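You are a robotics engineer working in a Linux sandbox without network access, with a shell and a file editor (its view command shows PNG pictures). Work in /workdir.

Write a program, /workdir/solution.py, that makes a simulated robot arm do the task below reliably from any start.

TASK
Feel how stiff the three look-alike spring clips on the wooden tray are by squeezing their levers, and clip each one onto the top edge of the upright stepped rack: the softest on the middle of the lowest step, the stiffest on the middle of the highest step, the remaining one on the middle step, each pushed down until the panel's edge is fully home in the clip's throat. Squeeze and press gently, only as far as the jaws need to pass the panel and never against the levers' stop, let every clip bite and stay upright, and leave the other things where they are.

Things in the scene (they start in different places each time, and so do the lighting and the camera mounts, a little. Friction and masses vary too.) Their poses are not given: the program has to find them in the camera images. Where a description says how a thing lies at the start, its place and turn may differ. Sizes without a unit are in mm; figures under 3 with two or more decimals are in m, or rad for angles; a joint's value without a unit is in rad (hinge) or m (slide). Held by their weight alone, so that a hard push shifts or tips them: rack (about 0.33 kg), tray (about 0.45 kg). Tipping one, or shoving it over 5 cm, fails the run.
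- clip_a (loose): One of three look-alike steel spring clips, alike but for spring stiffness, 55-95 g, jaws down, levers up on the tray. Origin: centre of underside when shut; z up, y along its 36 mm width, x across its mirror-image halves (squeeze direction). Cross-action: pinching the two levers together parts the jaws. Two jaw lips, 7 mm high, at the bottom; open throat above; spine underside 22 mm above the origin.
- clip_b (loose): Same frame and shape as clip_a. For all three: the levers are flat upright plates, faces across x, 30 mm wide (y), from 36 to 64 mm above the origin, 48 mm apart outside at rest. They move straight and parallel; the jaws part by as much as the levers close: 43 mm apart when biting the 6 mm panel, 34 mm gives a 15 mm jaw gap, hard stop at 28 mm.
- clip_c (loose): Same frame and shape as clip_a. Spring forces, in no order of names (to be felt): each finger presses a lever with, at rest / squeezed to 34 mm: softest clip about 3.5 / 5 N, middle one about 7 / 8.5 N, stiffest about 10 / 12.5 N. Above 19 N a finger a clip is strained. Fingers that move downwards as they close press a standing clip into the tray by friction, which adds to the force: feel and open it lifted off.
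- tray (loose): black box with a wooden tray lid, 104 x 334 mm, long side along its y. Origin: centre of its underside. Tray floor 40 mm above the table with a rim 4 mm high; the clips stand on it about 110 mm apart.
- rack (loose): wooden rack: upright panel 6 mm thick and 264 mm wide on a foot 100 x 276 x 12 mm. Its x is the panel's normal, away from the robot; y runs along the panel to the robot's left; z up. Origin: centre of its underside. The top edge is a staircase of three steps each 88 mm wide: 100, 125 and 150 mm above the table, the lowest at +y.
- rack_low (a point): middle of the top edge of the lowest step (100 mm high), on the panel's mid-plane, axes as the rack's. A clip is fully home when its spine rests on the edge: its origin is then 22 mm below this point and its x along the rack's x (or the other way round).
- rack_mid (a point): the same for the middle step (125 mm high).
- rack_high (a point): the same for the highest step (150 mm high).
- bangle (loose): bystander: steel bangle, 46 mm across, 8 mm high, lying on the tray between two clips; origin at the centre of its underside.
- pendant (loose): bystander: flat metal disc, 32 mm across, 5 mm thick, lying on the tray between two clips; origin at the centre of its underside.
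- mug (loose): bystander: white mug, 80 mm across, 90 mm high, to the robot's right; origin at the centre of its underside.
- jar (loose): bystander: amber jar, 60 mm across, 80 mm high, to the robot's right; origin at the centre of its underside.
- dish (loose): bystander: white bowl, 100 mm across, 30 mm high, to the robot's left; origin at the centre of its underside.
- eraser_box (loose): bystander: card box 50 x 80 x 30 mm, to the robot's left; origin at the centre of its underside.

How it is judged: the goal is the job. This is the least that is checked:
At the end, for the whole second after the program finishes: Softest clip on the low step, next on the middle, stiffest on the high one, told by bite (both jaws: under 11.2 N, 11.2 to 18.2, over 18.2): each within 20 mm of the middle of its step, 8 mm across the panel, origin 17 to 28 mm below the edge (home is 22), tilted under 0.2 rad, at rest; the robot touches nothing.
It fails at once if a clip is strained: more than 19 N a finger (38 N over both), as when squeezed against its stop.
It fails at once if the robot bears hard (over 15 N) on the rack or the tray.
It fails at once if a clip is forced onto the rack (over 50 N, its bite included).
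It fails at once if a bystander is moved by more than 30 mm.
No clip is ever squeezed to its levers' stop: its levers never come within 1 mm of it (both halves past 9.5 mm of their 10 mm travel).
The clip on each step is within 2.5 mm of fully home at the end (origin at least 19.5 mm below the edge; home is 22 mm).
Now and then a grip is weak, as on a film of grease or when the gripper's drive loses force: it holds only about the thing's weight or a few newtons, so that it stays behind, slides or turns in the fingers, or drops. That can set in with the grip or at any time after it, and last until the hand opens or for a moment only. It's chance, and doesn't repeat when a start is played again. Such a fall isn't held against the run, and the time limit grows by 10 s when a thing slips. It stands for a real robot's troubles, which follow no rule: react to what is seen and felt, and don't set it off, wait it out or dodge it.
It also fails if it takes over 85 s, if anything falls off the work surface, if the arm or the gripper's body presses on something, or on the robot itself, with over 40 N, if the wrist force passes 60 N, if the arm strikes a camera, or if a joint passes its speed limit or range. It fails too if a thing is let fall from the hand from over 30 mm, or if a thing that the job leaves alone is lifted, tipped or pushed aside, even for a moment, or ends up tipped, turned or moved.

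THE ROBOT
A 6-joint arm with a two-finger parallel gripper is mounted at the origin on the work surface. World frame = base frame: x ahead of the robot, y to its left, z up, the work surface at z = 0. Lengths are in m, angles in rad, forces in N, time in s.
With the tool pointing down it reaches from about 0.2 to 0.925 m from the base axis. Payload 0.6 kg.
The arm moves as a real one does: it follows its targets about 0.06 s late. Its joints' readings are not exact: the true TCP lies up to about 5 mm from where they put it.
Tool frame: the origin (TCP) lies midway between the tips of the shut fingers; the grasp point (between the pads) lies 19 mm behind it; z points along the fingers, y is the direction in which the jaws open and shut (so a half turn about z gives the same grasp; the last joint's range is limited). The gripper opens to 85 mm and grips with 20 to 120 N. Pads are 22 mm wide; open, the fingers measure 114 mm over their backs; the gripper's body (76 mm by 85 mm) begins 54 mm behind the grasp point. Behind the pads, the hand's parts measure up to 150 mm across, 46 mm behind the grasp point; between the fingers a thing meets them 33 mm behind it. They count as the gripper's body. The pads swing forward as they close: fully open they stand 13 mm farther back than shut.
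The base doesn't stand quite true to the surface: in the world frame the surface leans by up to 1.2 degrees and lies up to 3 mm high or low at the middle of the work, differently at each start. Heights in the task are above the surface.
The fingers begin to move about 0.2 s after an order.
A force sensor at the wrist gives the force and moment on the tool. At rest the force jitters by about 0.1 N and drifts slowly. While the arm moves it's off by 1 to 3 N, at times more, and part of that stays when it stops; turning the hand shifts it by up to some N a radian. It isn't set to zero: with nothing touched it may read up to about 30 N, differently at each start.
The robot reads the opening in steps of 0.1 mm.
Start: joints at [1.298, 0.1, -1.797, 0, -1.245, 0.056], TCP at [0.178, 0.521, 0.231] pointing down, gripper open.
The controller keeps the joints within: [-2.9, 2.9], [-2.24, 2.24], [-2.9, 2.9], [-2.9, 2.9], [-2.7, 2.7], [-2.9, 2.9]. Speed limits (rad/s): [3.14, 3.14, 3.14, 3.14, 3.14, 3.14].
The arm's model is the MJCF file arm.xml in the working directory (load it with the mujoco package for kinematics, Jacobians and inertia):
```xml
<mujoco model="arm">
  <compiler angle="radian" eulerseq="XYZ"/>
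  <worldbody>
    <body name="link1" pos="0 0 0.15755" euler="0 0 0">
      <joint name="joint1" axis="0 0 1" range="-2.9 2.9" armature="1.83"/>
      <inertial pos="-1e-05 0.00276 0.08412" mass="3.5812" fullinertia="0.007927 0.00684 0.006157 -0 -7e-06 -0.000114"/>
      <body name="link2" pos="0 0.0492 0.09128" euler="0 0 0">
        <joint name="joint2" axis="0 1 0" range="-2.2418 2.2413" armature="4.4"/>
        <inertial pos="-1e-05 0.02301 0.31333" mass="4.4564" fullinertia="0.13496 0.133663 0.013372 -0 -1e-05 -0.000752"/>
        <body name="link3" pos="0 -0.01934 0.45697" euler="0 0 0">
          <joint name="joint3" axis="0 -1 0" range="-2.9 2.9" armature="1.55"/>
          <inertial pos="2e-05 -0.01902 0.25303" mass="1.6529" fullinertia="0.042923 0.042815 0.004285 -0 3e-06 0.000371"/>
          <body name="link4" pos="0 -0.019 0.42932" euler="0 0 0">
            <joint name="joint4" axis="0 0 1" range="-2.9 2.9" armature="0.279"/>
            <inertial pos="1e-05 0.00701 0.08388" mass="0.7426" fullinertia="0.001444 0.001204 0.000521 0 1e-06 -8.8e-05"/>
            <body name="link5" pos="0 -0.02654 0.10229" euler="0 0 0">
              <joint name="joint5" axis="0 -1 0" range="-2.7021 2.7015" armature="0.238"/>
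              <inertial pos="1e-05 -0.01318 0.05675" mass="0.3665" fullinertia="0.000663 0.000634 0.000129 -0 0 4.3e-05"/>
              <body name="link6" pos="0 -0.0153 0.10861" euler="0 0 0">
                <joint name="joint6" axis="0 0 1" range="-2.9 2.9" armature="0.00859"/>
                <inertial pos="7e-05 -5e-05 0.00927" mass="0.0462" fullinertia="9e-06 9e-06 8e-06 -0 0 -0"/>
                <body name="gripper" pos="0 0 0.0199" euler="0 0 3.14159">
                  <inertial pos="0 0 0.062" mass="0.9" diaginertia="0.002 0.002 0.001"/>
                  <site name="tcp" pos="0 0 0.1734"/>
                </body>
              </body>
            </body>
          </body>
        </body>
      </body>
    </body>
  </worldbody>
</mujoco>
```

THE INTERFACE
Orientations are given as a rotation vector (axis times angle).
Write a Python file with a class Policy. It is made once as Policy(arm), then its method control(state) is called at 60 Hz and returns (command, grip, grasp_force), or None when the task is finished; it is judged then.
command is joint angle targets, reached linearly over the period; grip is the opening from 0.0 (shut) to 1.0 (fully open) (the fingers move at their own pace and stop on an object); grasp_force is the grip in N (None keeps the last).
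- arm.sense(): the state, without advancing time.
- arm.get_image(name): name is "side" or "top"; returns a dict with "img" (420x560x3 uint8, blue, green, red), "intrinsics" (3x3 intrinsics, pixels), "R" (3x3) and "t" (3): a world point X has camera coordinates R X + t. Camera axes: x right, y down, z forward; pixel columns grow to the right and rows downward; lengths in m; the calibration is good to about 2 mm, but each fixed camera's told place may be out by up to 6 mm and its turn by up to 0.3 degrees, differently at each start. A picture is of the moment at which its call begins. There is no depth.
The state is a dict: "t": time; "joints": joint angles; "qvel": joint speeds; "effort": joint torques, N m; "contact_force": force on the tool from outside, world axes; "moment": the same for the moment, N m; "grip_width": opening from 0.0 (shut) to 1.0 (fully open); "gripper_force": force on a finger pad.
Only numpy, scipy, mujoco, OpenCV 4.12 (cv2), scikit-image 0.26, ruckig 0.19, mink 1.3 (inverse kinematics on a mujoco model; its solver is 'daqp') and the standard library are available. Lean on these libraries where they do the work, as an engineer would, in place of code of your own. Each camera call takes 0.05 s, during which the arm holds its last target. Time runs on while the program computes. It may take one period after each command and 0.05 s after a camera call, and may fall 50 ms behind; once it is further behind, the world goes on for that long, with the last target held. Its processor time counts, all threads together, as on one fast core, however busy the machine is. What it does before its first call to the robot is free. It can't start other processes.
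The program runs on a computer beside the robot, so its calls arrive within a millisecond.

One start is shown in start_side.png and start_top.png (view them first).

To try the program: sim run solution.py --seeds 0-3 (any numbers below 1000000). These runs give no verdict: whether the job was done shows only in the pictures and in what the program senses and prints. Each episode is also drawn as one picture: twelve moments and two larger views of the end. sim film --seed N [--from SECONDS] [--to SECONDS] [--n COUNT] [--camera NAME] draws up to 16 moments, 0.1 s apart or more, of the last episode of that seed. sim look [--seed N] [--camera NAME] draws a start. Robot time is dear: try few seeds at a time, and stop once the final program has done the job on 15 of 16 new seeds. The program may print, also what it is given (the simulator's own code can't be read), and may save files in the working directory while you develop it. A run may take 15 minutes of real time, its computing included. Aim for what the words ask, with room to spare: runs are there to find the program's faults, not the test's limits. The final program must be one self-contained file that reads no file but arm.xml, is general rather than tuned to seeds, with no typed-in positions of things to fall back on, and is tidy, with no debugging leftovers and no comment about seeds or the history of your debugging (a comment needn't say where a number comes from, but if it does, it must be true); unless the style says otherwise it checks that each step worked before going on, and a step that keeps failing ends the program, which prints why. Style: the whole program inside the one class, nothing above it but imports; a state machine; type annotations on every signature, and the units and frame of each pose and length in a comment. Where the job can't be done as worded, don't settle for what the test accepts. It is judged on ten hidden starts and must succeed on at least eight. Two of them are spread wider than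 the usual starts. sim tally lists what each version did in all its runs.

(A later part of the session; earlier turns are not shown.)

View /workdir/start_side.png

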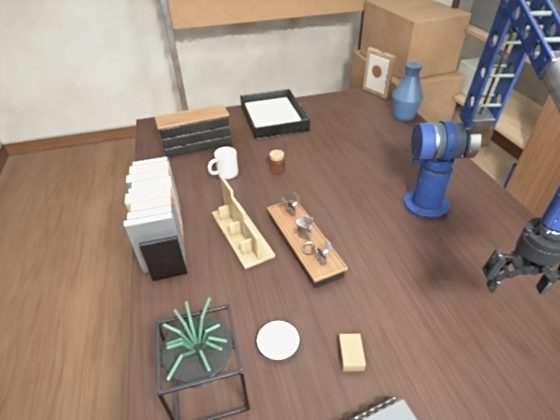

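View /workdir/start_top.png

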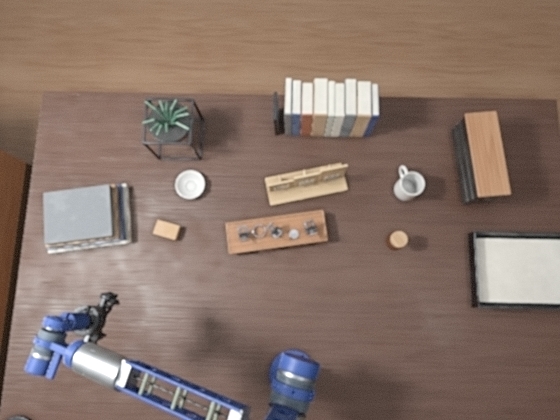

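```bash
cd /workdir; mkdir -p data/drop; cp data/r_423.2526.pkl data/r_428.8035.pkl data/r_431.8582.pkl data/drop/; cp solution.py dev/v1.py
cat > solution.py <<'E'
import itertools
from types import SimpleNamespace
from typing import Any, Callable, Generator, Optional, Sequence

import cv2
import mink
import mujoco
import numpy as np
import ruckig
from scipy.ndimage import map_coordinates
from scipy.optimize import least_squares, minimize
from scipy.spatial.transform import Rotation


class Policy:
    """Feels three spring clips and clips each onto its step of the rack.

    A state machine: every state is a generator that yields once per control
    period and returns the name of the next state. The usual way is survey,
    then for each clip: choose, reach, pinch, feel, carry, line_up, press, bite.
    After a slip, regrip, put_back, search and stand_up lead back into it.

    Units are m, rad, N and s unless a comment says mm or px. A pose is a 4x4
    matrix that takes points of a thing's own frame to the world frame, which
    is the base frame as the joint readings give it. The hand frame has its
    origin between the pad tips, x along the squeeze and z towards the wrist,
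    so that it is parallel to the frame of a held clip. A camera is a 3x4
    matrix from world points to px. A solid is an (n, 8, 3) array of the
    corners of n convex blocks.
    """

    Steps = Generator[None, None, Any]

    PERIOD = 1 / 60
    MAX_JOINT_SPEED = 2.4   # rad/s
    MAX_TRIES = 5           # for each kind of trouble with one clip
    TOOL_IN_HAND = np.array([[0.0, 1, 0], [1, 0, 0], [0, 0, -1]])  # axes
    PAD_WIDTH = 0.022       # m
    MAX_SKEW = 0.07         # rad between the pads and the levers
    HOVER = 0.014           # m between jaws and edge while lining up

    # Finger openings, m.
    FULL_OPENING = 0.085
    WIDE_OPENING = 0.070    # passes the levers of a clip placed by sight
    LOOSE_OPENING = 0.060   # clears the levers of a clip just held
    HOLD_OPENING = 0.0455   # holds a free clip, but lets go of a biting one
    PASS_OPENING = 0.034    # the jaws pass the panel

    # Forces, N.
    GRIP_FORCE = 20.0       # the drive's least; the opening sets the squeeze
    HELD_FORCE = 1.5        # least pad force on a held clip
    STRAIN_FORCE = 15.5     # pad force at which the fingers back off
    TOUCH_FORCE = 2.0       # force along the hand that stops an approach
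    SPRING_FORCES = np.array([5.0, 8.5, 12.5])  # at PASS_OPENING, softest first

    # Clip frame, m.
    GRIP_HEIGHT = 0.029     # of the pad tips
    THROAT_DEPTH = 0.022
    CLIP_HEIGHT = 0.064
    CLIP_WIDTH = 0.036
    LEVER_SPAN = 0.048
    CLIP_MIDDLE = np.array([0, 0, 0.032])
    # Turns (rad) from standing to resting on an end, a side or the lever tips.
    ON_END = ([np.pi / 2, 0, 0],)
    ON_SIDE = ([0, 1.15, 0], [0, -1.15, 0])
    ON_TIPS = ([np.pi, 0, 0],)

    # Tray frame, m.
    TRAY_FLOOR = 0.040
    CLIP_SPACING = 0.110
    # Middles of the steps' edges, lowest first; rack frame, m.
    STEP_POINTS = np.array([[0, 0.088, 0.1], [0, 0, 0.125], [0, -0.088, 0.15]])

    CAMERAS = ("side", "top")
    LUMA = np.float32([0.114, 0.587, 0.299])
    OVERSAMPLE = 4
    BLOCK_FACES = np.array([[0, 1, 3, 2], [4, 6, 7, 5], [0, 4, 5, 1],
                            [2, 3, 7, 6], [0, 2, 6, 4], [1, 5, 7, 3]])

    def __init__(self, arm: Any) -> None:
        cv2.setNumThreads(1)
        self.arm = arm
        self.model = mujoco.MjModel.from_xml_path("arm.xml")
        self.data = mujoco.MjData(self.model)
        self.ik = mink.Configuration(self.model)
        self.ik_task = mink.FrameTask("tcp", "site", 1.0, 0.3)
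        self.ik_limits = [mink.ConfigurationLimit(self.model, min_distance_from_limits=0.03)]
        self._build_solids()

        self.state: dict = {}
        self.joints: Optional[np.ndarray] = None  # last command, rad
        self.hand = np.eye(4)             # commanded pose, world
        self.parked = np.eye(4)           # starting pose, clear of the view; world
        self.opening = self.FULL_OPENING  # commanded, m
        self.cameras: dict = {}
        self.scenery: dict = {}           # pictures without the hand and the clips
        self.jewellery: dict = {}         # masks of bangle and pendant in them
        self.table = np.eye(4)            # pose of the work surface, world
        self.tray = np.eye(4)             # pose, world
        self.rack = np.eye(4)             # pose, world
        self.waiting: list = []           # poses of the clips on the tray, world
        self.filled: list = []            # indices of the steps that have a clip
        self.seatings = [0.0]             # heights over home at which edges were felt, m
        self.slot = np.eye(4)             # where the clip in work began; pose, world
        self.clip = np.eye(4)             # where it last rested; pose, world
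        self.step = 0                     # index of its step
        self.last_turn = 0.0              # last correction of the grip's yaw, rad
        self.misses = 0                   # landings on the edge with this grip
        self.tries: dict = {}
        self.machine = self._run()

    def control(self, state: dict) -> Optional[tuple]:
        """Advances the state machine by one period."""
        self.state = state
        if self.joints is None:
            self.joints = np.array(state["joints"])
            self.hand = self.parked = self._measured_hand()
        try:
            next(self.machine)
        except StopIteration:
            return None
        if state["gripper_force"] > self.STRAIN_FORCE:
            self.opening = max(self.opening, self._width() + 0.001)
        change = self._solve_ik(self.hand, self.joints) - self.joints
        excess = np.abs(change).max() / (self.MAX_JOINT_SPEED * self.PERIOD)
        self.joints = self.joints + change / max(1.0, excess)
        return self.joints, self.opening / self.FULL_OPENING, self.GRIP_FORCE

    def _run(self) -> Steps:
        states = {
            "survey": self._survey, "choose": self._choose, "reach": self._reach,
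            "pinch": self._pinch, "feel": self._feel, "carry": self._carry,
            "line_up": self._line_up, "press": self._press, "bite": self._bite,
            "regrip": self._regrip, "put_back": self._put_back,
            "search": self._search, "stand_up": self._stand_up}
        name = "survey"
        while name != "end":
            name = yield from states[name]()

    def _retry(self, trouble: str, remedy: str) -> str:
        """Reports trouble; names the remedy's state, or ends if it persists."""
        self.tries[trouble] = self.tries.get(trouble, 0) + 1
        if self.tries[trouble] >= self.MAX_TRIES:
            print(f"Giving up after {self.MAX_TRIES} tries: {trouble}.")
            return "end"
        print(f"{self.state['t']:.1f} s: {trouble}")
        return remedy

    # ------------------------------------------------------------- usual states

    def _survey(self) -> Steps:
        """Finds tray, rack and clips, and ties both cameras to the hand."""
        yield from self._move(self.parked)
        self.cameras, pictures = self._take_pictures(self.CAMERAS, 3)
        outlines = self._find_tray_and_rack(pictures)
        if outlines is None:
            return self._retry("tray or rack not found", "survey")

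        # Leaning sideways, beside the tray, the fingers face both cameras.
        self.opening = self.PASS_OPENING
        aside = [-0.09, 0.12 - 0.05 * self.tries.get("hand not seen", 0), 0.17]  # m, world
        yield from self._move(self._pose(self.tray[:3, 3] + aside) @ self._turn([0.9, 0, 0]))
        yield from self._wait(0.25)
        shown = self._take_pictures(self.CAMERAS, 2)[1]
        hand = self._measured_hand()
        shifts = {name: self._find_hand(name, shown[name], pictures[name], hand)
                  for name in self.CAMERAS}
        if any(shift is None for shift in shifts.values()):
            return self._retry("hand not seen", "survey")
        self._adjust_cameras(outlines, hand, shifts)

        self._model_scenery(pictures)
        self._mark_jewellery(pictures["top"])
        places = [self.tray @ self._pose([0, slot * self.CLIP_SPACING, self.TRAY_FLOOR])
                  for slot in (1, 0, -1)]
        self.waiting = [self._find_clip(pictures, self.jewellery, place) for place in places]
        if any(clip is None for clip in self.waiting):
            return self._retry("clip not found on the tray", "survey")
        return "choose"

    def _choose(self) -> Steps:
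        """Turns to the next clip, or draws back when there is none."""
        if not self.waiting:
            yield from self._move(self._raised(self.hand, 0.03))
            print("All three clips are home.")
            return "end"
        self.slot = self.clip = self.waiting.pop(0)
        self.tries = {}
        return "reach"

    def _reach(self) -> Steps:
        """Lowers the open fingers about the levers of the standing clip."""
        self.opening = self.WIDE_OPENING
        self.clip = self._within_wrist_range(self.clip)
        yield from self._travel(self._raised(self.clip, self.GRIP_HEIGHT + 0.045))
        if (yield from self._advance(0.045, 0.04, 5.0)):
            yield from self._move(self._raised(self.hand, 0.05))
            return self._retry("fingers landed on something", "search")
        self.last_turn = 0.0
        return "pinch"

    def _pinch(self) -> Steps:
        """Takes the levers lightly, and turns the hand if it meets them askew.

        Friction keeps a skewed clip from squaring up between the pads. It
        shows as a first touch at a wider opening than the levers' own.
        """
        yield from self._set_opening(0.058, 0.08, settle=0)
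        touch = yield from self._set_opening(self.HOLD_OPENING, 0.022)
        if self._empty():
            yield from self._let_go()
            return self._retry("no levers between the fingers", "search")
        skew = (touch - self.LEVER_SPAN) / self.PAD_WIDTH
        print("DBG skew", round(touch * 1e3, 1), round(np.degrees(skew), 1), round(np.degrees(self.last_turn), 1))
        if skew < self.MAX_SKEW and self._holding():
            return "feel"
        yield from self._set_opening(self.LOOSE_OPENING, 0.08)
        if skew < self.MAX_SKEW:
            return self._retry("no firm hold on the levers", "pinch")
        # The touch doesn't tell which way: go on only if the last turn helped.
        way = np.copysign(1, self.last_turn) * (1 if skew < abs(self.last_turn) else -1)
        self.last_turn = way * min(skew, 0.5)
        turn = self._turn([0, 0, self.last_turn])
        self.clip = self.clip @ turn
        yield from self._move(self.hand @ turn)
        return self._retry("clip askew between the pads", "pinch")

    def _feel(self) -> Steps:
        """Lifts the clip off, opens its jaws and reads its spring force."""
        yield from self._move(self._raised(self.hand, 0.012))
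        yield from self._set_opening(self.PASS_OPENING, 0.025)
        forces = []
        for _ in range(5):
            forces.append(self.state["gripper_force"])
            yield
        if not self._holding() or np.ptp(forces) > 0.5:
            return self._retry("grip failed while feeling", "put_back")
        picture = self._take_pictures(["side"], 2)[1]["side"]
        if self._look_at_hand(picture)[1] and "clip slid on lifting" not in self.tries:
            return self._retry("clip slid on lifting", "put_back")
        force = np.mean(forces)
        self.step = int(np.abs(force - self.SPRING_FORCES).argmin())
        print(f"{self.state['t']:.1f} s: spring force {force:.1f} N, so step {self.step + 1} of 3")
        if self.step in self.filled:
            return self._retry("clip feels like one already placed", "put_back")
        return "carry"

    def _carry(self) -> Steps:
        """Brings the open clip over its step."""
        self.misses = 0
        hover = self._over_step(self.HOVER)
        yield from self._travel(hover, self._holding)
        if self._holding():
            return "line_up"
        over_step = np.linalg.norm(self.hand[:2, 3] - hover[:2, 3]) < 0.01
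        return self._retry("grip failed on the way", "regrip" if over_step else "put_back")

    def _line_up(self) -> Steps:
        """Centres the jaws over the panel as the side camera sees them."""
        yield from self._wait(0.2)
        picture = self._take_pictures(["side"], 2)[1]["side"]
        error, slid = self._look_at_hand(picture)
        if not self._holding():
            return self._retry("grip failed over the rack", "regrip")
        if slid and "clip slid on the way" not in self.tries:
            return self._retry("clip slid on the way", "put_back")
        self._track_rack(picture)
        across = -error @ self.rack[:3, 0] + (0, 0.003, -0.003)[self.misses]  # m, rack x
        yield from self._move(self._over_step(self.HOVER) @ self._pose([across, 0, 0]))
        return "press"

    def _press(self) -> Steps:
        """Lowers the open clip until its spine is felt on the edge."""
        home = self._over_step(-self.THROAT_DEPTH)
        touched = False
        for height, speed in ((0.005, 0.016), (-0.009, 0.006)):  # m over home, m/s
            if not touched and self._holding():
                touched = yield from self._advance(self._height_over(home) - height, speed,
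                                                   going=self._holding)
        short = self._height_over(home)
        print("DBG short", round(short * 1e3, 1), touched)
        if not self._holding():
            return self._retry("grip failed while pressing", "regrip")
        if not touched:
            return self._retry("edge not felt", "regrip")
        if short > self.THROAT_DEPTH - 0.006:
            self.misses += 1
            yield from self._move(self._raised(self.hand, self.HOVER), 0.05)
            return self._retry("jaws missed the panel", "line_up" if self.misses < 3 else "put_back")
        # A clip that has slid or turned touches early. If a fresh grip ends at
        # the same height again, it is the edge that is higher than it looked.
        expected = short < 0 or np.abs(np.subtract(self.seatings, short)).min() < 0.0035
        self.seatings.append(short)
        return "bite" if expected else self._retry("clip shifted in the fingers", "put_back")

    def _bite(self) -> Steps:
        """Lets the clip bite: on the panel its levers stop short of the pads."""
        start, across, given = self.hand, self.rack[:3, 0], 0.0
        zero = yield from self._resting_force()
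        for _ in self._set_opening(self.HOLD_OPENING, 0.02):
            # The hand gives way to the first jaw that touches, sparing the rack.
            push = (self.state["contact_force"] - zero) @ across
            given += 0.004 * self.PERIOD * (push - np.clip(push, -0.4, 0.4))
            self.hand = self._pose(across * np.clip(given, -0.003, 0.003)) @ start
            yield
        print("DBG given", round(given * 1e3, 1), round(self.state["gripper_force"], 2))
        if not self._empty():
            return self._retry("clip doesn't bite", "put_back")
        yield from self._let_go()
        self.filled.append(self.step)
        return "choose"

    # ------------------------------------------------------------- recovery states

    def _regrip(self) -> Steps:
        """After a slip at the step: takes the clip anew if it caught the panel."""
        yield from self._set_opening(self.HOLD_OPENING, 0.03)
        if not self._empty():
            return "put_back"
        yield from self._set_opening(self.LOOSE_OPENING, 0.08)
        depth = self._height_over(self._over_step(0.006 - self.THROAT_DEPTH))
        if depth > 0:
            yield from self._advance(depth, 0.03, 4.0)
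        yield from self._set_opening(self.LEVER_SPAN, 0.08, settle=0)
        yield from self._set_opening(self.PASS_OPENING, 0.025)
        if self._empty():
            yield from self._let_go()
            return self._retry("clip dropped", "search")
        return "put_back"

    def _put_back(self) -> Steps:
        """Stands the clip where it was taken from, for a fresh hold on it."""
        def still_there() -> bool:
            return not self._empty()

        grip = self._raised(self.clip, self.GRIP_HEIGHT)
        if np.linalg.norm(self.hand[:3, 3] - grip[:3, 3]) > 0.03:
            yield from self._travel(self._raised(grip, 0.036), still_there)
        yield from self._set_opening(self.HOLD_OPENING, 0.04)
        if self._empty():
            yield from self._let_go()
            return self._retry("clip dropped", "search")
        # A clip taken off the panel may sit higher in the fingers than usual.
        yield from self._advance(self._height_over(grip) + 0.016, 0.014, going=still_there)
        yield from self._set_opening(self.LOOSE_OPENING, 0.05)
        yield from self._move(grip, 0.05)
        self.last_turn = 0.0
        return "pinch"

    def _search(self) -> Steps:
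        """Clears the view and finds how the lost clip rests."""
        self.opening = self.FULL_OPENING
        yield from self._travel(self.parked)
        yield from self._wait(0.15)
        pictures = self._take_pictures(self.CAMERAS, 2)[1]
        self._track_rack(pictures["side"])
        clip = self._find_lost_clip(pictures)
        if clip is None:
            return self._retry("lost clip not found", "search")
        if clip[2, 2] < 0.94:
            self.clip = clip
            return self._retry("clip has fallen over", "stand_up")
        self.clip = self._support(clip[:3, 3]) @ self._turn([0, 0, np.arctan2(clip[1, 0], clip[0, 0])])
        return "reach"

    def _stand_up(self) -> Steps:
        """Takes the fallen clip with a leaning hand and sets it on the tray."""
        plan = self._plan_stand_up()
        if plan is None:
            return self._retry("no room to take the fallen clip", "search")
        self.opening = plan.span + 0.016
        for waypoint in plan.way_in:
            yield from self._move(waypoint)
        blocked = yield from self._advance(plan.run_in, 0.04, 4.0)
        taken = False
        if not blocked:
            taken = yield from self._take_gently(plan.span)
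        if not taken:
            yield from self._set_opening(plan.span + 0.016, 0.08)
            for waypoint in plan.way_in[::-1]:
                yield from self._move(waypoint)
            return self._retry("fallen clip not taken", "search")
        for waypoint in plan.way_over:
            yield from self._move(waypoint, 0.35)
        yield from self._advance(0.024, 0.014, direction=-self.table[:3, 2])
        yield from self._set_opening(plan.span + 0.016, 0.05)
        yield from self._move(self.hand @ self._pose([0, 0, plan.run_in]))
        yield from self._move(self._raised(self.hand, 0.1))
        yield from self._move(self._pose(self.hand[:3, 3]), 0.35)
        self.clip = plan.placed
        return "reach" if plan.placed[2, 2] > 0.94 else "search"

    def _take_gently(self, span: float) -> Steps:
        """Closes on levers, or on the rigid jaws, span (m) apart; True if held."""
        if span == self.LEVER_SPAN:
            yield from self._set_opening(span - 0.004, 0.025)
            return not self._empty()
        # The jaws don't yield, so the fingers creep until the pads feel them.
        yield from self._set_opening(span + 0.006, 0.03)
        for _ in self._set_opening(span - 0.002, 0.0014):
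            if self.state["gripper_force"] > 0.8:
                break
            yield
        yield from self._wait(0.3)
        print("DBG rigid", round(self._width() * 1e3, 1), round(self.state["gripper_force"], 1))
        return not self._empty()

    # ------------------------------------------------------------- poses

    @staticmethod
    def _pose(position: Sequence[float], yaw: float = 0.0) -> np.ndarray:
        """Pose from a position (m) and a turn about z (rad)."""
        cos, sin = np.cos(yaw), np.sin(yaw)
        return np.array([[cos, -sin, 0, position[0]], [sin, cos, 0, position[1]],
                         [0, 0, 1, position[2]], [0, 0, 0, 1]])

    @staticmethod
    def _turn(turn: Sequence[float], pivot: Sequence[float] = (0, 0, 0)) -> np.ndarray:
        """Pose that turns by a rotation vector (rad) about a point (m)."""
        pose = np.eye(4)
        pose[:3, :3] = cv2.Rodrigues(np.array(turn, float))[0]
        pose[:3, 3] = pivot - pose[:3, :3] @ pivot
        return pose

    @staticmethod
    def _apply(pose: np.ndarray, points: np.ndarray) -> np.ndarray:
        return points @ pose[:3, :3].T + pose[:3, 3]

    @staticmethod
    def _between(start: np.ndarray, goal: np.ndarray, share: float) -> np.ndarray:
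        """The pose at a share of the straight way from start to goal."""
        turn = Rotation.from_matrix(goal[:3, :3] @ start[:3, :3].T)
        pose = start + share * (goal - start)
        pose[:3, :3] = (turn**share).as_matrix() @ start[:3, :3]
        return pose

    def _raised(self, pose: np.ndarray, height: float) -> np.ndarray:
        """The pose (world) moved by height (m) along the work surface's normal."""
        return self._pose(self.table[:3, 2] * height) @ pose

    def _height_over(self, pose: np.ndarray) -> float:
        """How far (m) the hand is above a pose (world)."""
        return (self.hand[:3, 3] - pose[:3, 3]) @ self.table[:3, 2]

    def _over_step(self, gap: float) -> np.ndarray:
        """Hand pose (world) with the jaws gap (m) above the clip's step."""
        return self.rack @ self._pose(self.STEP_POINTS[self.step] + [0, 0, gap + self.GRIP_HEIGHT])

    def _within_wrist_range(self, pose: np.ndarray) -> np.ndarray:
        """The pose (world) or its half turn, whichever suits the last joint."""
        heading = np.arctan2(pose[1, 3], pose[0, 3]) - 0.55
        if pose[:2, 0] @ [np.cos(heading), np.sin(heading)] < 0:
            return pose @ self._turn([0, 0, np.pi])
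        return pose

    def _support(self, point: np.ndarray) -> np.ndarray:
        """Level pose (world) on the tray, foot or table under a point (m, world)."""
        height = 0.0
        for pose, solid, top in ((self.rack, self.rack_solid, 0.012),
                                 (self.tray, self.tray_solid, self.TRAY_FLOOR)):
            if (np.abs(self._apply(np.linalg.inv(pose), point)[:2]) < solid[0, -1, :2]).all():
                height = top
        return self.table @ self._pose([*self._apply(np.linalg.inv(self.table), point)[:2], height])

    def _resting(self, turn: Sequence[float]) -> np.ndarray:
        """Pose of a clip turned (rad) and laid on z = 0, its middle on the z axis."""
        pose = self._turn(turn) @ self._pose(-self.CLIP_MIDDLE)
        return self._pose([0, 0, -self._apply(pose, self.clip_solid)[..., 2].min()]) @ pose

    def _other_clips(self) -> list:
        """Poses (world) of the clips that are waiting or placed."""
        return self.waiting + [self.rack @ self._pose(self.STEP_POINTS[step] - [0, 0, self.THROAT_DEPTH])
                               for step in self.filled]

    # ------------------------------------------------------------- arm and fingers

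    def _width(self) -> float:
        """The opening (m) as read."""
        return self.state["grip_width"] * self.FULL_OPENING

    def _holding(self) -> bool:
        """Whether the pads bear on the clip at the commanded opening."""
        return (self.state["gripper_force"] > self.HELD_FORCE
                and abs(self._width() - self.opening) < 0.0015)

    def _empty(self) -> bool:
        """Whether the fingers have reached their opening with nothing between."""
        return self.state["gripper_force"] < self.HELD_FORCE and self._width() < self.opening + 0.0015

    def _pad_setback(self) -> float:
        """How far (m) the linkage holds the pad tips behind the TCP."""
        link, pivot = 0.0575, 0.0055  # m
        return np.sqrt(link**2 - pivot**2) - np.sqrt(link**2 - (self._width() / 2 - pivot)**2)

    def _hand_at(self, joints: np.ndarray) -> np.ndarray:
        """Hand pose (world) at the given joints (rad) and the present opening."""
        self.data.qpos[:] = joints
        mujoco.mj_kinematics(self.model, self.data)
        tcp = self._pose(self.data.site("tcp").xpos)
        tcp[:3, :3] = self.data.site("tcp").xmat.reshape(3, 3) @ self.TOOL_IN_HAND
        return tcp @ self._pose([0, 0, self._pad_setback()])

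    def _measured_hand(self) -> np.ndarray:
        """Hand pose (world) from the joint readings."""
        return self._hand_at(self.state["joints"])

    def _solve_ik(self, hand: np.ndarray, start: np.ndarray) -> np.ndarray:
        """Joints near start (rad) for a hand pose (world) at the present opening."""
        tcp = hand @ self._pose([0, 0, -self._pad_setback()])
        tcp[:3, :3] = tcp[:3, :3] @ self.TOOL_IN_HAND
        self.ik_task.set_target(mink.SE3.from_matrix(tcp))
        self.ik.update(start)
        for _ in range(2):
            change = mink.solve_ik(self.ik, [self.ik_task], 1.0, "daqp", 1e-6, limits=self.ik_limits)
            self.ik.integrate_inplace(change, 1.0)
        return self.ik.q

    def _wait(self, seconds: float) -> Steps:
        for _ in range(round(seconds / self.PERIOD)):
            yield

    @staticmethod
    def _distance(start: np.ndarray, goal: np.ndarray) -> float:
        """Length (m) of a move between poses; a turn counts by the wrist's swing."""
        turn = Rotation.from_matrix(goal[:3, :3] @ start[:3, :3].T).magnitude()
        return max(np.linalg.norm(goal[:3, 3] - start[:3, 3]), 0.3 * turn, 1e-5)

    def _move(self, goal: np.ndarray, speed: float = 0.45) -> Steps:
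        """Moves the hand straight to a pose (world) at up to speed (m/s)."""
        start = self.hand
        length = self._distance(start, goal)
        plan = ruckig.InputParameter(1)
        plan.current_position, plan.target_position = [0.0], [length]
        plan.max_velocity, plan.max_acceleration, plan.max_jerk = [speed], [1.2], [10.0]
        path = ruckig.Trajectory(1)
        ruckig.Ruckig(1).calculate(plan, path)
        for time in np.arange(self.PERIOD, path.duration + self.PERIOD, self.PERIOD):
            done = path.at_time(min(time, path.duration))[0][0]
            self.hand = self._between(start, goal, done / length)
            yield

    def _travel(self, goal: np.ndarray, loaded: Optional[Callable[[], bool]] = None) -> Steps:
        """Goes up, over and down to a hand pose (world), clear of rack and clips.

        A hand that carries a clip goes on only as long as loaded() is true.
        """
        ends = self._apply(np.linalg.inv(self.rack), np.array([self.hand[:3, 3], goal[:3, 3]]))
        top = self.TRAY_FLOOR + self.CLIP_HEIGHT  # of what is in the way; m, rack z
        if ends[:, 0].max() > -0.08:
            for step, (_, along, edge) in enumerate(self.STEP_POINTS):
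                if ends[:, 1].min() - 0.08 < along < ends[:, 1].max() + 0.08:
                    top = max(top, edge + (self.CLIP_HEIGHT - self.THROAT_DEPTH) * (step in self.filled))
        rises = np.maximum(top + (self.GRIP_HEIGHT + 0.035 if loaded else 0.012) - ends[:, 2], 0)
        for waypoint in (self._raised(self.hand, rises[0]), self._raised(goal, rises[1]), goal):
            if loaded is None or loaded():
                yield from self._move(waypoint)

    def _advance(self, depth: float, speed: float, limit: float = TOUCH_FORCE,
                 going: Optional[Callable[[], bool]] = None,
                 direction: Optional[np.ndarray] = None) -> Steps:
        """Creeps (m/s) by depth (m) while going(); True if something stops the hand.

        The direction (world) is along the fingers unless given. The force
        reading is off in motion, so a rise by limit (N) must last at rest.
        """
        start = self.hand
        direction = -start[:3, 2] if direction is None else direction
        count = int(abs(depth) / (speed * self.PERIOD)) + 1
        yield from self._wait(0.1)
        zero = yield from self._resting_force()
        pushes = [0.0, 0.0]
        for tick in range(1, count + 1):
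            self.hand = self._pose(direction * depth * tick / count) @ start
            yield
            if going is not None and not going():
                return False
            pushes.append((zero - self.state["contact_force"]) @ direction)
            if np.median(pushes[-3:]) > limit or tick == count:
                yield from self._wait(0.1)
                resting = yield from self._resting_force()
                if (zero - resting) @ direction > 1.25 * limit:
                    return True
        return False

    def _resting_force(self) -> Steps:
        """Averages the force on the hand (N, world) over 0.1 s."""
        forces = []
        for _ in range(6):
            forces.append(self.state["contact_force"])
            yield
        return np.mean(forces, 0)

    def _set_opening(self, opening: float, speed: float, settle: float = 0.3) -> Steps:
        """Ramps the fingers (m/s) to an opening (m) and lets them settle (s).

        Returns the widest opening (m) at which the pads bore on something.
        """
        count = int(abs(opening - self.opening) / (speed * self.PERIOD)) + 1
        ramp = np.linspace(self.opening, opening, count + 1)[1:]
        touch = 0.0
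        for value in np.r_[ramp, [opening] * round(settle / self.PERIOD)]:
            self.opening = value
            yield
            if self.state["gripper_force"] > self.HELD_FORCE:
                touch = max(touch, self._width())
        return touch

    def _let_go(self) -> Steps:
        """Opens the fingers and draws them up past the levers."""
        yield from self._set_opening(self.LOOSE_OPENING, 0.08)
        yield from self._move(self._raised(self.hand, 0.05))

    # ------------------------------------------------------------- standing a clip up

    def _clearance(self, hand: np.ndarray, opening: float) -> float:
        """Gap (m) between the hand (pose, world) and table, tray, rack and other clips."""
        half = 500 * opening  # mm
        sections = ([(z, half, half + 14, 11) for z in (0, 12, 24, 36)]
                    + [(z, half, 0.5 * half + 0.3 * z + 32, 18) for z in (45, 60, 75, 90, 105)]
                    + [(z, 0, 42, 40) for z in range(85, 300, 20)])  # z, inner x, outer x, y; mm
        points = np.concatenate([np.array(list(itertools.product(
            (-outer, -inner, inner, outer), (-depth, 0, depth), [z])))
            for z, inner, outer, depth in sections]) / 1000
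        points = self._apply(hand, points)
        obstacles = [(self.table, self._block((-2000, -2000, -100), (2000, 2000, 0))),
                     (self.tray, self._block((-52, -167, 0), (52, 167, 42)))]
        obstacles += [(self.rack, block) for block in (*self.rack_solid, *self.rib_solid)]
        obstacles += [(clip, self._block((-24, -18, 0), (24, 18, 64))) for clip in self._other_clips()]
        gaps = []
        for pose, block in obstacles:
            local = self._apply(np.linalg.inv(pose), points)
            gaps.append(np.maximum(block[0] - local, local - block[-1]).max(1).min())
        return min(gaps)

    def _can_follow(self, waypoints: Sequence[np.ndarray]) -> bool:
        """Whether the arm gets through hand poses (world) with its wrist well bent."""
        joints = self.joints
        for start, goal in zip([self.hand, *waypoints], waypoints):
            count = int(self._distance(start, goal) / 0.05) + 1
            for tick in range(1, count + 1):
                pose, before = self._between(start, goal, tick / count), joints
                joints = self._solve_ik(pose, joints)
                if (joints[4] > -0.3 or np.abs(joints - before).max() > 0.3
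                        or self._distance(pose, self._hand_at(joints)) > 0.002):
                    return False
        return True

    def _grips(self) -> list:
        """Ways to take a clip: hand pose (clip frame) and the span (m) it grips."""
        grips = []
        for lean, flip in itertools.product(np.radians(np.arange(-135, 136, 15)), (0, np.pi)):
            for span, yaw, height in ((self.LEVER_SPAN, 0, 0.05), (self.CLIP_WIDTH, np.pi / 2, 0.018)):
                # Leaning by less, a hand about the jaws would meet the levers.
                if span == self.LEVER_SPAN or abs(lean) > 0.7:
                    grips.append((self._pose([0, 0, height], yaw) @ self._turn([lean, 0, 0])
                                  @ self._pose([0, 0, -0.008], flip), span))
        return grips

    def _plan_stand_up(self) -> Optional[SimpleNamespace]:
        """A grip and waypoints (poses, world) that bring the fallen clip to its slot.

        It is stood upright if the hand can lean far enough, and else laid on
        an end or a side, from where a second go stands it up.
        """
        run_in, ceiling, least_gap = 0.04, 0.24, 0.0015  # m
        takes = [(self._clearance(self.clip @ grip, span + 0.016), grip, span)
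                 for grip, span in self._grips() if (self.clip @ grip)[2, 2] > 0.5]
        takes = [take for take in takes if take[0] > least_gap]
        takes.sort(key=self._first, reverse=True)
        lying = self.ON_END + ([-np.pi / 2, 0, 0],) + self.ON_SIDE

        def aloft(pose: np.ndarray) -> np.ndarray:
            return self._raised(pose, ceiling - pose[2, 3])

        for turns in (([0, 0, 0],), lying):
            for (_, grip, span), turn in itertools.product(takes, turns):
                take = self.clip @ grip
                before = take @ self._pose([0, 0, run_in])
                rest = self._resting(turn)
                if (rest @ grip)[2, 2] < 0.55 or self._clearance(before, span + 0.016) < least_gap:
                    continue
                way_in = [aloft(before), before]
                if not self._can_follow(way_in):
                    continue
                places = [self.slot @ self._turn([0, 0, yaw]) @ rest for yaw in np.arange(8) * np.pi / 4]
                for _, placed in sorted(((self._distance(take, place @ grip), place) for place in places),
                                        key=self._first):
                    put = placed @ grip
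                    way_over = [aloft(take), aloft(put), self._raised(put, 0.016)]
                    after = put @ self._pose([0, 0, run_in])
                    if (min(self._clearance(pose, span + 0.016) for pose in (put, after)) > least_gap
                            and self._can_follow(way_in + way_over + [aloft(after), self._pose(aloft(after)[:3, 3])])):
                        return SimpleNamespace(span=span, way_in=way_in, run_in=run_in,
                                               way_over=way_over, placed=placed)
        return None

    @staticmethod
    def _first(item: tuple) -> float:
        return item[0]

    # ------------------------------------------------------------- shapes

E
python3 - <<'E'
import sys;sys.path.insert(0,'dev');from ed import Ed
old=open('dev/v1.py').read()
tail=old[old.index('    @staticmethod\n    def _block('):]
open('solution.py','a').write(tail)
e=Ed()
e.rep('''        def nudge(pivot: np.ndarray, move: Sequence[float], turn: Sequence[float]) -> np.ndarray:
            pose = self._pose(pivot + move)
            pose[:3, :3] = cv2.Rodrigues(np.array(turn, float))[0]
            return pose @ self._pose(-pivot)

''','')
e.rep("told[name] @ nudge(self._eye(told[name]), part[:3], part[3:])","told[name] @ self._pose(part[:3]) @ self._turn(part[3:], self._eye(told[name]))")
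e.rep("nudge(middle, [0, 0, values[12]], [*values[13:15], 0])","self._pose([0, 0, values[12]]) @ self._turn([*values[13:15], 0], middle)")
e.rep("        told = dict(self.cameras)\n","        told = dict(self.cameras)\n")
e.fn('_track_rack','''
    def _track_rack(self, picture: np.ndarray) -> None:
        """Follows the rack if a side picture shows that its step has shifted."""
        hand = np.r_[self.hand_solid.reshape(-1, 3), [[0, 0, -0.04], [0, 0, 0.3]]]  # m, hand frame
        hiding = [*self.rib_solid, self._apply(np.linalg.inv(self.rack) @ self.hand, hand)]
        edges = self._fit_outline(self.cameras["side"] @ self.rack, picture[..., 1],
                                  self.rack_solid, hiding, 4)
        if edges is not None:
            shift = self._apply(edges.move, self.STEP_POINTS[self.step]) - self.STEP_POINTS[self.step]
            print("DBG rack", (shift * 1e3).round(1))
            if abs(shift[0]) > 0.002 or abs(shift[1]) > 0.004:
                self.rack = self.rack @ edges.move
''')
e.rep("edges.move = move[:3]","edges.move = self._pose([*move[:2], 0], move[2])")
e.rep("the solid's move in that frame (x, y in m, yaw).","the solid's move, a pose in that frame.")
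e.rep('''            self.tray = self.tray @ self._pose([*tray.move[:2], 0], tray.move[2])
            self.rack = self.rack @ self._pose([*rack.move[:2], 0], rack.move[2])
''','''            self.tray, self.rack = self.tray @ tray.move, self.rack @ rack.move
''')
e.fn('_window','''
    def _window(self, name: str, picture: np.ndarray, background: np.ndarray,
                centre: np.ndarray, size: int, ignored: Optional[np.ndarray] = None) -> SimpleNamespace:
        """A square (size, px) of a picture about a point (m, world), less a mask.

        Its channels are brightness and greyness: the brightness that the
        wood's colour doesn't explain, which shadows hardly change.
        """
        middle = np.round(self._project(self.cameras[name], centre))

        def cut(source: np.ndarray) -> np.ndarray:
            return cv2.getRectSubPix(source, (size, size), tuple(middle + (size - 1) / 2 - size // 2))

        picture, background = cut(picture), cut(background)
        wood = np.median(background, (0, 1))
        level = wood @ self.LUMA
        warmth = max((wood[2] - wood[0]) / level, 0.25)

        def channels(source: np.ndarray) -> np.ndarray:
            bright = source @ self.LUMA
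            grey = self._blur(bright, 1.0) - (source[..., 2] - source[..., 0]) / warmth
            return np.float32([bright, grey] / level)

        brightest = cv2.dilate(background @ self.LUMA, np.ones((3, 3)))
        return SimpleNamespace(
            camera=self._shifted(self.cameras[name], size // 2 - middle), size=size,
            seen=channels(picture), behind=channels(background),
            weight=np.ones_like(brightest) if ignored is None else 1 - cut(ignored),
            glare=np.clip((brightest - 180) / 60, 0, 0.9), metal=cut(self._new_metal(name, picture, background)) if 0 else self._new_metal(picture, background))

    def _new_metal(self, picture: np.ndarray, background: np.ndarray) -> np.ndarray:
        """How surely (0 to 1) each pixel has turned from wood to metal."""
        def warmth(source: np.ndarray) -> np.ndarray:
            return (source[..., 2] - source[..., 0]) / np.maximum(self._blur(source @ self.LUMA, 1.0), 40)

        before = warmth(background)
        cooled = (before - warmth(picture)) / np.maximum(before, 0.15) / 0.6
        # Overexposed wood has no colour to lose, but metal on it is darker.
        bright = background @ self.LUMA
        darkened = (bright > 225) * (bright - picture @ self.LUMA - 20) / 50
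        return np.float32(np.clip(np.maximum(cooled, darkened), 0, 1))
'''.replace("cut(self._new_metal(name, picture, background)) if 0 else ",""))
e.rep('''        grey = np.clip((window.seen[1] - window.behind[1]) / np.maximum(window.seen[0], 0.4) / 0.6, 0, 1)
''','')
e.rep("cv2.filter2D(grey * window.weight","cv2.filter2D(window.metal * window.weight")
e.rep("with new grey, by shift","with new metal, by shift")
e.rep('''window = self._window(name, picture, background, self._apply(hand, np.array([0, 0, 0.05])), size)''','''window = self._window(name, picture, background, self._apply(hand, np.array([0, 0, 0.05])), size,
                              self.jewellery.get(name))''')
e.fn('_look_at_hand','''
    def _look_at_hand(self, picture: np.ndarray) -> tuple:
        """Checks the loaded hand in a side picture.

        Returns how far it is seen from its commanded place (m, world), and
        whether the clip has slid down in it.
        """
        camera, background = self.cameras["side"], self.scenery["side"]
        load = self.open_clip_solid - [0, 0, self.GRIP_HEIGHT]
        shift = self._find_hand("side", picture, background, self.hand, load)
        if shift is None:
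            return np.zeros(3), False
        point = self.hand[:3, 3]
        slopes = (self._project(camera, point + 1e-3 * np.eye(3)) - self._project(camera, point)) / 1e-3
        window = self._window("side", picture, background, point - [0, 0, 0.015], 36, self.jewellery["side"])
        slides = np.arange(-0.006, 0.031, 0.003)  # m, down the hand
        solids = [np.r_[self.hand_solid, load - [0, 0, slide]] for slide in slides]
        costs = np.array([self._misfit(window, self._apply(self.hand, solid), shift, self.dark_blocks)
                          for solid in solids])
        print("DBG look", (np.linalg.pinv(slopes.T) @ shift * 1e3).round(1), (costs[slides < 0.005].min() - costs[slides > 0.005].min()).round(2))
        slid = costs[slides > 0.005].min() < costs[slides < 0.005].min() - 0.8
        return np.linalg.pinv(slopes.T) @ shift, slid
''')
e.rep('"""Paints the clips out of the pictures and marks bangle and pendant."""','"""Keeps the pictures with the things on the tray painted out."""')
e.rep('''        slots = self.CLIP_SPACING + 0.04
        zone = self._block((-40, -1000 * slots, 40), (40, 1000 * slots, 106))
''','''        zone = self._block((-44, -155, 40), (44, 155, 106))  # tray frame
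''')
e.rep('''
        self.clutter = {}
        window = self._window("top", pictures["top"], self''','''
    def _mark_jewellery(self, picture: np.ndarray) -> None:
        """Finds bangle and pendant in a top picture and masks them for both cameras."""
        window = self._window("top", picture, self''')
e.rep("self.clutter[name] = outer","self.jewellery[name] = outer")
e.fn('_find_clip','''
    def _find_clip(self, pictures: dict, ignored: dict, near: np.ndarray,
                   fallen: bool = False) -> Optional[np.ndarray]:
        """The pose (world) of a clip within about 30 mm of a level pose on its support."""
        turns = ([0, 0, 0],) + (self.ON_END + self.ON_SIDE + self.ON_TIPS) * fallen
        moves = np.array(list(itertools.product(np.arange(-0.034, 0.035, 0.002),
                                                np.arange(-0.028, 0.029, 0.002), [0])))  # m, near's frame

        def windows_at(pose: np.ndarray, size: int) -> list:
            return [self._window(name, picture, self.scenery[name],
                                 self._apply(near @ pose, self.CLIP_MIDDLE), size, ignored[name])
                    for name, picture in pictures.items()]

        def misfit(pose: np.ndarray) -> float:
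            return sum(self._misfit(window, self._apply(near @ pose, self.clip_solid)) for window in windows)

        def refined(pose: np.ndarray, steps: Sequence[float], budget: int) -> tuple:
            """Varies x, y (m) and yaw, and with six steps z (m), roll and pitch too."""
            def varied(values: np.ndarray) -> np.ndarray:
                x, y, yaw, z, roll, pitch = np.pad(values, (0, 6 - len(values)))
                return (self._pose([x, y, z])
                        @ self._turn([roll, pitch, yaw], self._apply(pose, self.CLIP_MIDDLE)) @ pose)

            def cost(values: np.ndarray) -> float:
                return misfit(varied(values))

            least, values = self._polish(cost, np.zeros(len(steps)), steps, budget)
            return least, varied(values)

        windows, guesses = windows_at(np.eye(4), 56), []
        for rest, yaw in itertools.product(map(self._resting, turns), np.radians(np.arange(0, 360, 20))):
            pose = self._turn([0, 0, yaw]) @ rest
            middles = self._apply(near, moves + self._apply(pose, self.CLIP_MIDDLE))
            score = sum(self._sample(self._overlap(window, self._apply(near @ pose, self.clip_solid)),
                                     self._project(window.camera, middles), 1) for window in windows)
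            guesses.append((-score.max(), self._pose(moves[score.argmax()]) @ pose))
        windows = windows_at(min(guesses, key=self._first)[1], 36 if fallen else 32)
        fits = [(misfit(pose), pose) for _, pose in guesses]
        if fallen:
            rounds = ((12, (0.003, 0.003, 0.15, 0.004, 0.2, 0.2), 45),
                      (4, (-0.002, -0.002, -0.1, -0.002, -0.15, -0.15), 70),
                      (1, (0.001, 0.001, 0.08, 0.001, 0.08, 0.08), 80))
        else:
            rounds = ((4, (0.002, 0.002, 0.12), 22), (1, (0.001, 0.001, -0.06), 40))
        for keep, steps, budget in rounds:
            fits = [refined(pose, steps, budget) for _, pose in sorted(fits, key=self._first)[:keep]]
        least, pose = fits[0]
        print("DBG clip", (pose[:3, 3] * 1e3).round(1), np.degrees(np.arctan2(pose[1, 0], pose[0, 0])).round(1), pose[2, :3].round(2), round(least / misfit(self._pose([0.3, 0, 0])), 2))
        return near @ pose if least < 0.8 * misfit(self._pose([0.3, 0, 0])) else None

    def _find_lost_clip(self, pictures: dict) -> Optional[np.ndarray]:
        """The pose (world) of the piece of metal that nothing known accounts for."""
        others = [self._apply(clip, self._block((-28, -22, 0), (28, 22, 68))) for clip in self._other_clips()]
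        ignored = {name: np.maximum(self.jewellery[name], self._silhouette(self.cameras[name], others))
                   for name in self.CAMERAS}
        metal = self._blur(self._new_metal(pictures["top"], self.scenery["top"]) * (1 - ignored["top"]), 4)
        middle = (self.tray[:3, 3] + self.rack[:3, 3]) / 2
        places = middle + np.array(list(itertools.product(np.arange(-0.28, 0.28, 0.004),
                                                          np.arange(-0.3, 0.3, 0.004), [0.045])))
        place = places[self._sample(metal, self._project(self.cameras["top"], places), 1).argmax()]
        to_rack = np.linalg.inv(self.rack)
        for name, camera in self.cameras.items():
            if self._apply(to_rack, self._eye(camera))[0] * self._apply(to_rack, place)[0] < 0:
                panel = self._silhouette(camera @ self.rack, self.rack_solid[1:])
                ignored[name] = np.maximum(ignored[name], panel)
        return self._find_clip(pictures, ignored, self._support(place), fallen=True)
''')
e.save()
E
sed -i 's/scenery clutter/scenery jewellery waiting slot step/' dev/hook.py
cat > dev/lost.py <<'E'
from hv import *
L=[]
for f in sorted(glob.glob('data/drop/*')):
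    P,log,pics=restore(f);P.jewellery=dict(P.clutter);pp={k:v.astype(np.float32) for k,v in pics[-2]['pics'].items()}
    P.state=log[-1];P.joints=log[-1]['joints'];P.hand=P.parked=log[-1]['hand'];P.slot=P.tray@P._pose([0,.11,.04])
    for k in range(3):
        t=time.time();c=P._find_lost_clip(pp);t1=time.time()
        if c is None: continue
        P.clip=c;pl=P._plan_stand_up();print('  ',round(t1-t,2),round(time.time()-t1,2),pl and (pl.span,pl.way_in[1][2,2].round(2),pl.placed[2,2].round(2)))
        P.waiting.append(c)
        for n in P.CAMERAS:
            cam=P.cameras[n];o=np.int32(P._project(cam,P._apply(c,P.CLIP_MIDDLE)))-20
            g=cv2.resize(pp[n][o[1]:o[1]+40,o[0]:o[0]+40],None,fx=8,fy=8,interpolation=cv2.INTER_CUBIC)
            for b,col in zip(P._apply(c,P.clip_solid[2:6]),[(0,0,255)]*2+[(0,255,0)]*2): cv2.polylines(g,[cv2.convexHull(np.int32(((P._project(cam,b)-o+.5)*8-.5)*16))],True,col,1,8,4)
            L.append(g)
cv2.imwrite('/tmp/a.png',grid(L,6))
E
OMP_NUM_THREADS=1 python3 dev/lost.py
```

View /tmp/a.png

```text
DBG clip [-6.  -1.2 56. ] -162.5 [-0.28  0.03 -0.96] 0.2
   2.12 0.0 None
DBG clip [-0.7  7.3 -5.2] 59.8 [ 0.04 -0.01  1.  ] 0.32
   2.03 0.04 (0.048, np.float64(1.0), np.float64(1.0))
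DBG clip [-2.6  0.8  2.5] 11.0 [-0.    0.12  0.99] 0.31
   2.04 0.01 None
DBG clip [34.8 -8.3  9.1] 10.4 [ 1.   -0.03  0.07] 0.23
   1.86 0.01 None
DBG clip [-13.8 -30.8  45.6] 123.7 [ 0.66  0.45 -0.6 ] 0.43
   1.92 0.08 None
DBG clip [-9.3 -0.3 26.5] -179.3 [ 0.06  0.99 -0.16] 0.71
   1.91 0.04 (0.048, np.float64(0.93), np.float64(-0.0))
DBG clip [-8.1 38.2 10.3] -12.5 [-0.87  0.39  0.3 ] 0.2
   1.9 0.01 None
DBG clip [-41.2  -3.1  14.4] 145.8 [0.99 0.07 0.1 ] 0.14
   1.9 0.01 None
DBG clip [ -9.1 -18.9  13.1] -175.4 [-0.02  1.    0.07] 0.5
   1.89 0.03 (0.048, np.float64(1.0), np.float64(-0.0))
```

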